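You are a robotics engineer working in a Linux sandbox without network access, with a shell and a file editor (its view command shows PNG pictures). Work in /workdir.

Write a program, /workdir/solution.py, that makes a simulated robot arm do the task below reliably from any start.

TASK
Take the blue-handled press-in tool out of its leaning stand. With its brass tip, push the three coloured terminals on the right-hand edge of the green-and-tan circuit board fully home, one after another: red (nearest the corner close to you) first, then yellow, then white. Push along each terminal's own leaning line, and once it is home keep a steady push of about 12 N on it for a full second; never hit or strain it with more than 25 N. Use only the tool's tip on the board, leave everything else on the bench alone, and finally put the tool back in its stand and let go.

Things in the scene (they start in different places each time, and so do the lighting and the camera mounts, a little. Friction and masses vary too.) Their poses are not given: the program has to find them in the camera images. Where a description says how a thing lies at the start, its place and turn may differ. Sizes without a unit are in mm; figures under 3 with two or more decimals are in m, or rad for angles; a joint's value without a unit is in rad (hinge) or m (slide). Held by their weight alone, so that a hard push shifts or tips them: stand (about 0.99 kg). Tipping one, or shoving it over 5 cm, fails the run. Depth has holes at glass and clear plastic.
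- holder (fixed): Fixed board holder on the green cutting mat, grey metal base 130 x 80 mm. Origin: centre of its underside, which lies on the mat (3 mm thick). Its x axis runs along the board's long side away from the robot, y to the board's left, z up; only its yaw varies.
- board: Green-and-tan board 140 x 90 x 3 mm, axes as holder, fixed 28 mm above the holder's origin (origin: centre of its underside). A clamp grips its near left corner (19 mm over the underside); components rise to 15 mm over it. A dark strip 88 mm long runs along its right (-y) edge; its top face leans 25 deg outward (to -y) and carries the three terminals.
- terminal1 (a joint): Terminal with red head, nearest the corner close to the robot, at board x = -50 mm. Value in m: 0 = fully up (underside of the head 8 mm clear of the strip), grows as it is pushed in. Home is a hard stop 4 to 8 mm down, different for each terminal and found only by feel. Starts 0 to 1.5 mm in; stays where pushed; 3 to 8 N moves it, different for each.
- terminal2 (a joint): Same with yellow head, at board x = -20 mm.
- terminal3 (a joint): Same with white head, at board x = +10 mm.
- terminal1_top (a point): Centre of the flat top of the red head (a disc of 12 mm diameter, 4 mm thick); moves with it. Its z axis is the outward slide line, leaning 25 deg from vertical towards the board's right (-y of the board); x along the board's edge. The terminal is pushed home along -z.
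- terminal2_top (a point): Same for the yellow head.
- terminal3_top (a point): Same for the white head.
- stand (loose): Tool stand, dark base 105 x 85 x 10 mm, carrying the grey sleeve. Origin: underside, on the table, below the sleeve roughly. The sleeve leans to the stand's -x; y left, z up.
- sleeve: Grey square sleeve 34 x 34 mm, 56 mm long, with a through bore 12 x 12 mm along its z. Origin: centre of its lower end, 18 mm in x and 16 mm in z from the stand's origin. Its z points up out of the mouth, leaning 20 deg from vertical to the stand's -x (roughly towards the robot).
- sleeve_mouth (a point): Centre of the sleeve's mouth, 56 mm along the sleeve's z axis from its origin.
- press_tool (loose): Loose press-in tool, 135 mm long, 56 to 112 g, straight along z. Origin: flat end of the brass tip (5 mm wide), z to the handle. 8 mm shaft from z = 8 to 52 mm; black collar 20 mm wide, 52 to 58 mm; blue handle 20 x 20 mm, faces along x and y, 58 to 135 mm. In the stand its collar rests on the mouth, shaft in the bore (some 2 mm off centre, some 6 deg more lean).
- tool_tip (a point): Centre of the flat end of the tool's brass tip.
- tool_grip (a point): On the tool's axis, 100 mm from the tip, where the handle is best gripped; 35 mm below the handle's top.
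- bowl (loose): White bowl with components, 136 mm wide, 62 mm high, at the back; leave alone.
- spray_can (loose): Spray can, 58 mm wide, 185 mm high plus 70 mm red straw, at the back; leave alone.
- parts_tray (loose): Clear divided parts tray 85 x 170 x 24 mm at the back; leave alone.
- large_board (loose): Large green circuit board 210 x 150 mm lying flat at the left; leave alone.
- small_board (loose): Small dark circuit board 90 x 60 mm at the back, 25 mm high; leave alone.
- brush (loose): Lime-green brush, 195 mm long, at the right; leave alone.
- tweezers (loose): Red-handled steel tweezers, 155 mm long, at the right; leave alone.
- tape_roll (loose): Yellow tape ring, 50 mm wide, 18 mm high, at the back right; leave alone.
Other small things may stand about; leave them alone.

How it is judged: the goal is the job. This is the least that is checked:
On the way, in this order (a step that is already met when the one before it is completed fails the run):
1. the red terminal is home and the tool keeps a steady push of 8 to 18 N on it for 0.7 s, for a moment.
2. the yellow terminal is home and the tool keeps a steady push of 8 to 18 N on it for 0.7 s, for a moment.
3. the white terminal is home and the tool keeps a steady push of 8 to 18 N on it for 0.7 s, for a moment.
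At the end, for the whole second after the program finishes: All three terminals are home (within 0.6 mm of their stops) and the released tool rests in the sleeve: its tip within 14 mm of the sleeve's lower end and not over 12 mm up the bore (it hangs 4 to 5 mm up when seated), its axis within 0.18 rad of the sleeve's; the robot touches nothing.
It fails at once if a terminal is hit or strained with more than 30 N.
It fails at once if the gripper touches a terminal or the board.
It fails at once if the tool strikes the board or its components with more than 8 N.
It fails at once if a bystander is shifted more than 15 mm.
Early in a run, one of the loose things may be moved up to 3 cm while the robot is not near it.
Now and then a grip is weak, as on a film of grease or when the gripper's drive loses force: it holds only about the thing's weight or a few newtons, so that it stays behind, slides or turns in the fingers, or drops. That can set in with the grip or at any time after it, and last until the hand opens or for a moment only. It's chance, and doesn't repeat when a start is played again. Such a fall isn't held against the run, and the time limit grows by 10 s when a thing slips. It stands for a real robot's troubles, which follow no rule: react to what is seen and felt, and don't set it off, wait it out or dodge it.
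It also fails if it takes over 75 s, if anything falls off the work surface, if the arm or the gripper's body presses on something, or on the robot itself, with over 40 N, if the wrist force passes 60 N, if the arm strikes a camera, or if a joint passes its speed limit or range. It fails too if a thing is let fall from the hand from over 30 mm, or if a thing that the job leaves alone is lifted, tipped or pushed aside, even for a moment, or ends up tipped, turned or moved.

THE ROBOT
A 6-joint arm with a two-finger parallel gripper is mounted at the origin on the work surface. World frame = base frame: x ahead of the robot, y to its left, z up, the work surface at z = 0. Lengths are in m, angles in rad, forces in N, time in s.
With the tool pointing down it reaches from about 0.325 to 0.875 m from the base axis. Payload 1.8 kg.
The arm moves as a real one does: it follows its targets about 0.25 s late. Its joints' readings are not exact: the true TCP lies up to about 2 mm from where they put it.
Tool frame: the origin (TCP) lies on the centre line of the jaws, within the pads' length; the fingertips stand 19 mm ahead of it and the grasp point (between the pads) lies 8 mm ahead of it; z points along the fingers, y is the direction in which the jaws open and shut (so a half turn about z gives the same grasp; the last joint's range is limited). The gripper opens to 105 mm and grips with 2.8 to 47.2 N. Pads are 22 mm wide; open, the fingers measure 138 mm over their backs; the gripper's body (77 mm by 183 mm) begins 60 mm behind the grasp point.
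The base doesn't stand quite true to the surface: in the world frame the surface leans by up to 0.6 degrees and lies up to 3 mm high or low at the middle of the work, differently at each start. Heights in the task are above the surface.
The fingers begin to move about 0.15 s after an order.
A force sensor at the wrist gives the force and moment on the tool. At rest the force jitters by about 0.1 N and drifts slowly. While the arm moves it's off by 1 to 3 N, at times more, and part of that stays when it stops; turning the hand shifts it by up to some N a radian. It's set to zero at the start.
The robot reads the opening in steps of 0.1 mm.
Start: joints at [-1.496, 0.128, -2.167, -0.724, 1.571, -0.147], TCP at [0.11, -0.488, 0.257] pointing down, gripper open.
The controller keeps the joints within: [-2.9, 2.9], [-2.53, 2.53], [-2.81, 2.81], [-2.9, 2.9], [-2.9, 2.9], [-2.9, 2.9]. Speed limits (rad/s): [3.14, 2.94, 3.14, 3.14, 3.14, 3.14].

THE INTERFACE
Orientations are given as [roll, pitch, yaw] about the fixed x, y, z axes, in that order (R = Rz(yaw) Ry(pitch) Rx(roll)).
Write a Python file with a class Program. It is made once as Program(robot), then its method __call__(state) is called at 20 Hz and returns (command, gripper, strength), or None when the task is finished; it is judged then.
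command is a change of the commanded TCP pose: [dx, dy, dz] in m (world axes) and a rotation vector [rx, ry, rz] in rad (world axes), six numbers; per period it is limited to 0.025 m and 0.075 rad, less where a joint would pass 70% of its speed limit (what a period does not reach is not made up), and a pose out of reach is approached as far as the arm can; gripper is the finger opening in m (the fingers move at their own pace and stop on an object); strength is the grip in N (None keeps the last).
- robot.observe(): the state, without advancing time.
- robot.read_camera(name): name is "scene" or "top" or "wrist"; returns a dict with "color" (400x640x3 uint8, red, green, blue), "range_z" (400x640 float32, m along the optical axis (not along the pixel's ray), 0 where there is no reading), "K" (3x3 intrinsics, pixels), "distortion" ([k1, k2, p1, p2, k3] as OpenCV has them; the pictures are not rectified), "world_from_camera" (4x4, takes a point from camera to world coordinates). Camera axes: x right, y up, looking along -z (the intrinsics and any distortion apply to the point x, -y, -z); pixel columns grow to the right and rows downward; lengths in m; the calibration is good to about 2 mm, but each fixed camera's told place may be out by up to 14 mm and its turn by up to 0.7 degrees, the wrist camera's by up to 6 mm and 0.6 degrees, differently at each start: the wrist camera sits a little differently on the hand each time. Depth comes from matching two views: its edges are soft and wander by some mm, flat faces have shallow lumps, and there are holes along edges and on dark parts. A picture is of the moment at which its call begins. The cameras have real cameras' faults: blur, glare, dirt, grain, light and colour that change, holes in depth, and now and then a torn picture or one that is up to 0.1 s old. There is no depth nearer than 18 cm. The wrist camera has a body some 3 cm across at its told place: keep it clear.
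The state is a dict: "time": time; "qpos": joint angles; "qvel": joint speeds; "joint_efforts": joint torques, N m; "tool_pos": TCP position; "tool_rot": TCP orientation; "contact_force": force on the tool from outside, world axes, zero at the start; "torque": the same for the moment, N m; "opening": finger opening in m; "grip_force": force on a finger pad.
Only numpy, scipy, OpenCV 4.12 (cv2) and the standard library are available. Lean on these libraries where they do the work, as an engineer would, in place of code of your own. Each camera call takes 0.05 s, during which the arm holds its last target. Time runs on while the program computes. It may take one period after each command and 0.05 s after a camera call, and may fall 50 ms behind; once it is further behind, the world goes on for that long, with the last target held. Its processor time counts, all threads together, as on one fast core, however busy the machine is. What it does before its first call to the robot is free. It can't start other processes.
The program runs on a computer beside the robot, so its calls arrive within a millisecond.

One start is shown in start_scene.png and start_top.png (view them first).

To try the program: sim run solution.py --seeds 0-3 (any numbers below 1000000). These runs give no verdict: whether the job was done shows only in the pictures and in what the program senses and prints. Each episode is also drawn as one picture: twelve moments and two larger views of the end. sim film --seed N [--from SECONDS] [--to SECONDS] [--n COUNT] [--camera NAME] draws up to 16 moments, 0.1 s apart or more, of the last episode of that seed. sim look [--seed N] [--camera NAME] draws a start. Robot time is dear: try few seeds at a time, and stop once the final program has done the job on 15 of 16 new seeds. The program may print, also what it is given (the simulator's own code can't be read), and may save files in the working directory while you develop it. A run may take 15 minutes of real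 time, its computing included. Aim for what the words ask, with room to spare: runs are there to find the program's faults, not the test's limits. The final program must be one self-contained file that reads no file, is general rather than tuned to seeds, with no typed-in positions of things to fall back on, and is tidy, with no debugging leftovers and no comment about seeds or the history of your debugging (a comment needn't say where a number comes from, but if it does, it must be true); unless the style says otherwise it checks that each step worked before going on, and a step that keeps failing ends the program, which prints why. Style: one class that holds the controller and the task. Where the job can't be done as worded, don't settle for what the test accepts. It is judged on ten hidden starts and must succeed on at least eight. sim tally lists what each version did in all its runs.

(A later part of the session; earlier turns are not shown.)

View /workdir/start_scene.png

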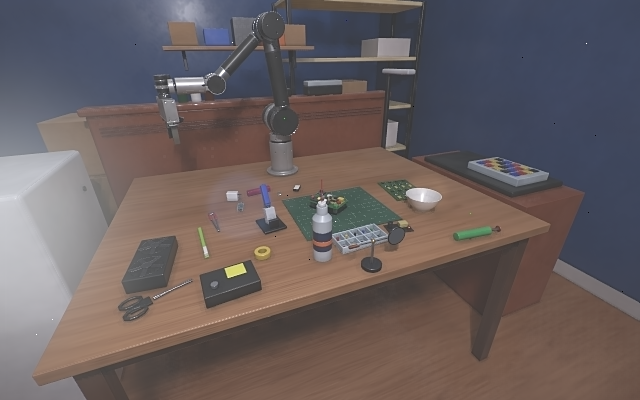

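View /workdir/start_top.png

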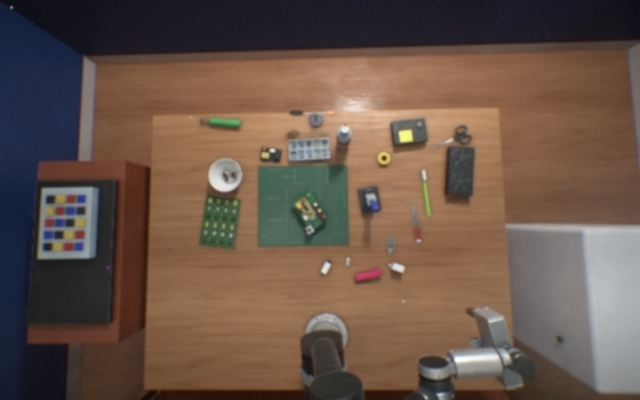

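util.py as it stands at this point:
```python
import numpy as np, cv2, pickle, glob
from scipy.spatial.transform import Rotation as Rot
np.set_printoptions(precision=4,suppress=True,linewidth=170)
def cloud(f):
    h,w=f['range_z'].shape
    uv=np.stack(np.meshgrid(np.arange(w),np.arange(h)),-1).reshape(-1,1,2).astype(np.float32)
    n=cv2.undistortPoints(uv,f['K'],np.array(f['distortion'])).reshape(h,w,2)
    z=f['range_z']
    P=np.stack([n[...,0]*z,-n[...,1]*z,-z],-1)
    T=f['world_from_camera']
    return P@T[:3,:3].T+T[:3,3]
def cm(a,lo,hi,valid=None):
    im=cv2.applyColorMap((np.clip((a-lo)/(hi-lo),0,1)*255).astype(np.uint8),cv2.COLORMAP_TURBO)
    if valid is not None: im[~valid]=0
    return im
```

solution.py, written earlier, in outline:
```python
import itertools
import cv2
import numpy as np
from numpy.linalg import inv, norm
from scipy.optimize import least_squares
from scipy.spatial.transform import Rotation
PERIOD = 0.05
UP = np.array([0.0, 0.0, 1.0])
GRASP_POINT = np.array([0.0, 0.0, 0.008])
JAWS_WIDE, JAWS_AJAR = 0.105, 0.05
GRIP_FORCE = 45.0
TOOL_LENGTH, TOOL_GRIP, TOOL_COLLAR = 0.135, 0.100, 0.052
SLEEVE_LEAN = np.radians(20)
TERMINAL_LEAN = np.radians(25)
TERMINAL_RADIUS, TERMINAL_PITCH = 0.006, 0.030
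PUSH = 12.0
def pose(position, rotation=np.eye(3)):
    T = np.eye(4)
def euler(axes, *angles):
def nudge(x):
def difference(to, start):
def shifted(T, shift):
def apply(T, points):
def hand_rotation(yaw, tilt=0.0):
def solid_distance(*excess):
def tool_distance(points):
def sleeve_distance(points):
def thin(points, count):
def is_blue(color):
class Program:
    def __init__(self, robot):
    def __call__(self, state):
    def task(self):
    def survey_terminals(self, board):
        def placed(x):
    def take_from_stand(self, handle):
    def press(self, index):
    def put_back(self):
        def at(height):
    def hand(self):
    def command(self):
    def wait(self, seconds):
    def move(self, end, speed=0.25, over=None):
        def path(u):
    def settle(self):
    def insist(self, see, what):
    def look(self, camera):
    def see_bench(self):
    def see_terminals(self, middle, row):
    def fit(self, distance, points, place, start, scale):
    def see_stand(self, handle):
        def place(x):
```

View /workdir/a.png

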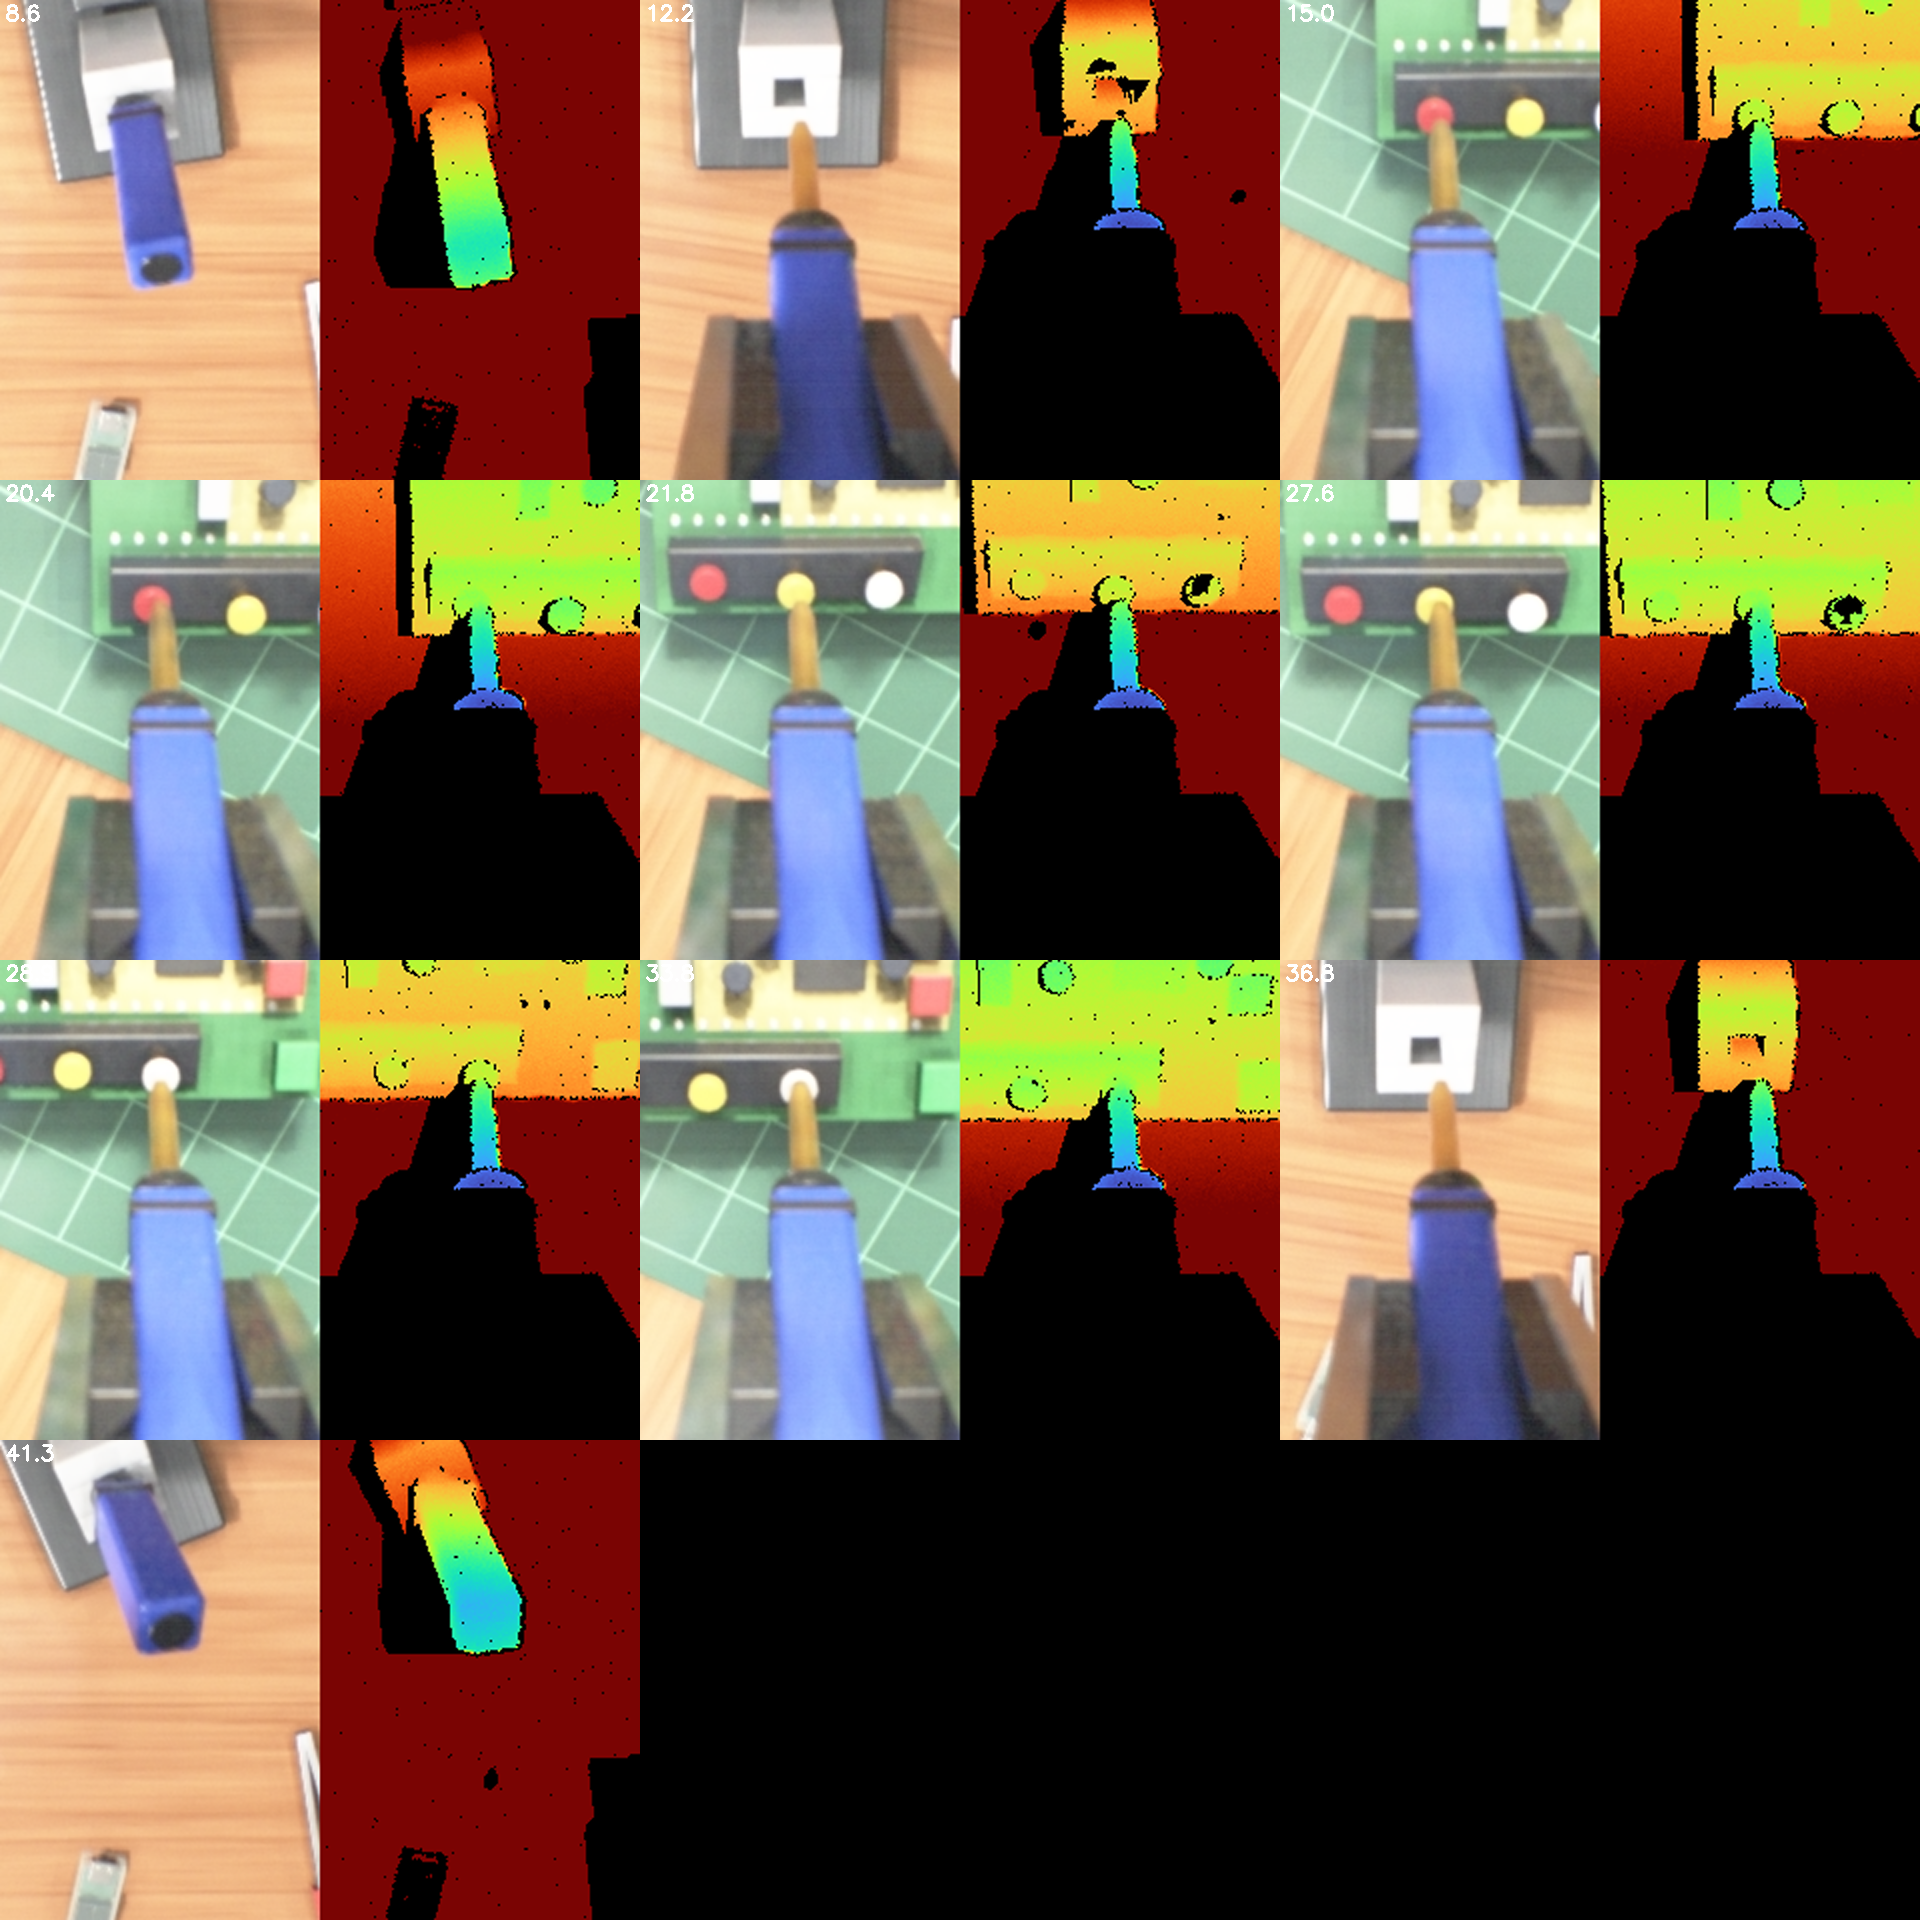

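```bash
cd /workdir; cat > jk.py <<'E'
from util import *
from scipy.signal import lfilter
def ik(T):
    w=T[:3,3]-0.1972*T[:3,2]
    r=np.hypot(*w[:2]);q1=np.arctan2(w[1],w[0])-np.arcsin(0.0731/r)
    M=Rot.from_euler('z',-q1).as_matrix()@T[:3,:3]@np.diag([1,-1,-1])
    a,b,c=Rot.from_matrix(M).as_euler('YXZ')
    x=np.sqrt(r*r-0.0731**2)-0.2038*np.cos(a);z=w[2]-0.277+0.2038*np.sin(a)
    e=np.arccos((x*x+z*z-.3937**2-.3212**2)/(2*.3937*.3212))
    q2=np.arctan2(x,z)-np.arctan2(.3212*np.sin(e),.3937+.3212*np.cos(e))
    return np.array([q1,q2,-e,a+np.pi/2-q2-e,b+np.pi/2,-c])
def plot(t,series,fn,H=200,W=1900,lim=None):
    im=np.full((H*len(series),W,3),255,np.uint8)
    for i,ss in enumerate(series):
        cv2.line(im,(0,i*H+H//2),(W,i*H+H//2),(200,200,200));cv2.line(im,(0,i*H),(W,i*H),(0,0,0))
        for s,c in zip(ss,[(0,0,255),(255,0,0),(0,160,0)]):
            p=np.c_[(t-t[0])/(t[-1]-t[0])*W,i*H+H/2-np.clip(s,-1,1)*H/2].astype(np.int32);cv2.polylines(im,[p],False,c,1)
    for s in range(int(t[0])+1,int(t[-1])+1): cv2.putText(im,str(s),(int((s-t[0])/(t[-1]-t[0])*W),12),0,.4,(0,0,0))
    cv2.imwrite(fn,im)
def load(fn):
    d=pickle.load(open(fn,'rb'));L=d['log']
    t=np.array([l[0]['time'] for l in L]);q=np.array([l[0]['qpos'] for l in L]);c=np.array([ik(l[2]) for l in L])
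    T=np.arange(0,t[-1],.05);ts=np.r_[t[1:]-.05,t[-1]]
    q=np.array([np.interp(T,t,x) for x in q.T]).T;c=c[np.maximum(np.searchsorted(ts,T+1e-3)-1,0)]
    return T,q,c
if __name__=='__main__':
    import sys
    T,q,c=load(sys.argv[1])
    print(c[0]-q[0])
    S=[]
    for j in range(6):
        dc=np.r_[0,np.diff(c[:,j])];A=np.array([np.r_[np.zeros(k),dc[:len(dc)-k]] for k in range(1,10)]).T
        v=np.gradient(q[:,j])/.05
        prev=np.r_[c[0,j],c[:-1,j]]
        h=np.linalg.lstsq(np.c_[A,np.tanh(v/.01)],prev-q[:,j],rcond=None)[0];print(j,h,h[:-1].sum())
        ref=np.interp(T-.26,T,c[:,j])
        S.append([(ref-q[:,j])/.012,v/.1,np.gradient(ref)/.05/.1])
    k=(T>float(sys.argv[2]))&(T<float(sys.argv[3]))
    plot(T[k],[[x[k] for x in s] for s in S],'a.png')
E
python3 jk.py data/r_16368678.pkl 7 25
cat > off.py <<'E'
from util import *
import solution as S
class Fake:
    def __init__(s,d): s.d=d;s.i=0
    def observe(s): return s.d['frames'][s.i][1]
    def read_camera(s,n): return s.d['frames'][s.i][2]
def mk(fn):
    d=pickle.load(open(fn,'rb'));r=Fake(d);p=S.Program(r);vars(p).update(d['vars']);return d,r,p
E
cat > o1.py <<'E'
from off import *
from solution import *
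for fn in sorted(glob.glob('data/r_*')):
    d,r,p=mk(fn);print(fn)
    for i,(n,st,f) in enumerate(d['frames']):
        r.i=i
        if n!='wrist' or st['time']<7: continue
        v=p.look('wrist');P=v['points'];P=P[np.isfinite(P[...,0])]
        if st['tool_pos'][1]<-.15:
            place=lambda x: pose(p.mouth[:3,3]+x[:3],euler('z',x[3])@p.mouth[:3,:3])
            x,y,z=apply(inv(p.mouth),P).T;s=P[(z<.004)&(z>-.035)&(np.maximum(abs(x),abs(y))<.026)&(np.maximum(abs(x),abs(y))>.008)]
            M,a=p.fit(sleeve_distance,s,place,np.zeros(4),[1,1,1,30]);print(st['time'],'sleeve',difference(M,p.mouth),a)
        else:
            out=[]
            line=euler("yz", -TERMINAL_LEAN, p.inward)
            for t in p.terminals:
                l=(v['points']-t)@line;m=(np.hypot(l[...,0],l[...,1])<.011)&(l[...,2]<.003)&(l[...,2]>-.010)
                red=v['color'][...,0];m&=red>(np.percentile(red[m],90)*.75)
                out.append(l[m].mean(0)*1e3)
            print(st['time'],np.round(out,1).ravel(),'tip',np.round((apply(p.hand(),p.held[:3,3])-p.terminals[1])@line*1e3,1))
E
python3 o1.py
```

View /workdir/a.png

```text
[ 0.0008 -0.0011 -0.0013 -0.0002  0.      0.0006]
0 [ 0.7708  1.0467  0.7993  0.7664  0.5106  0.3723  0.3631  0.3761 -0.2281  0.0059] 4.77714484768529
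1 [ 1.3134  0.6867  0.8536  0.7893  0.6042  0.3646  0.1511 -0.1249  0.3301  0.0037] 4.968137364930165
2 [1.1297 0.9895 0.8343 0.6619 0.4648 0.3032 0.1909 0.1705 0.3077 0.002 ] 5.052495506584612
3 [1.0506 0.8806 0.8272 0.758  0.5688 0.3076 0.1435 0.0689 0.3361 0.0031] 4.941211280413376
4 [ 1.6447 -0.3319  2.167  -0.4987  1.4145 -0.8318  1.2398 -0.6919  0.7062  0.0029] 4.817883525431972
5 [ 0.846   1.0945  0.8237  0.6755  0.4355  0.2775  0.301  -0.1856  0.4985  0.0017] 4.766682248587618
data/r_16367782.pkl
7.45 [-0.3  0.1 -0.5 -0.   0.1 -0.4 -0.3 -0.1 -0.6] tip [ -6.8 -12.3   4.5]
9.65 sleeve [-0.     -0.0004 -0.     -0.     -0.     -0.0029] 0.9610642439974043
13.35 sleeve [-0.0011  0.0025  0.0003 -0.     -0.     -0.0221] 0.9789010989010989
16.45 [ 1.3  0.5 -0.3  0.2  0.  -0.6  0.1  0.2 -0.6] tip [ 1.6 29.3  6.3]
21.05 [ 2.3  0.9 -5.9  0.2  0.1 -0.4  0.1  0.1 -0.5] tip [-0.2 30.7 -5.7]
22.35 [ 0.1  0.3 -5.9  1.3  0.2 -0.5 -0.   0.1 -0.6] tip [0.9 1.8 6.2]
27.95 [-0.   0.3 -5.9  1.3  1.1 -4.3  0.1  0.1 -0.4] tip [-0.9 -1.3 -4.7]
29.25 [-0.1  0.3 -5.8 -0.2  0.3 -4.2  0.7  0.3 -0.4] tip [  0.2 -28.9   8.1]
34.2 [ 0.   0.3 -5.5 -0.3  0.2 -4.3  1.9  1.2 -7.3] tip [ -0.1 -29.4  -7.3]
37.6 sleeve [-0.0015  0.0029  0.0001  0.     -0.     -0.0113] 0.9664455715957861
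42.1 sleeve [-0.0015 -0.0002  0.0003  0.     -0.      0.0234] 0.975095785440613
data/r_16368678.pkl
8.55 sleeve [ 0.0001 -0.0002 -0.     -0.     -0.     -0.002 ] 0.9778059606848446
12.25 sleeve [-0.001   0.0032 -0.0001 -0.     -0.      0.0178] 0.9618008185538881
15.0 [ 1.2  0.2 -0.7 -0.7 -0.1 -1.5 -0.7 -0.2 -1.4] tip [ 0.5 29.8  4.6]
20.45 [ 1.5  0.1 -4.5 -0.6 -0.2 -1.  -0.6 -0.1 -1.5] tip [-1.1 28.5 -7.3]
21.75 [-0.6 -0.3 -5.2  0.5 -0.1 -0.9 -2.2 -1.2 -1.8] tip [0.3 0.2 8.1]
27.55 [-0.3 -0.4 -5.1  2.1 -0.1 -4.3 -2.5 -0.5 -1.8] tip [-0.3 -0.7 -6. ]
28.85 [-0.6 -0.3 -5.  -0.9 -0.4 -5.4  0.8 -0.6 -1.4] tip [  1.2 -28.1   5.5]
33.8 [-0.3 -0.5 -4.9 -0.6 -0.3 -5.5  2.2 -0.3 -5.3] tip [  0.4 -29.2  -8.4]
36.8 sleeve [-0.0013  0.0031 -0.0002 -0.      0.     -0.0001] 0.9702242846094354
41.3 sleeve [ 0.0078 -0.0044  0.0023 -0.      0.     -0.0027] 0.6407185628742516
```

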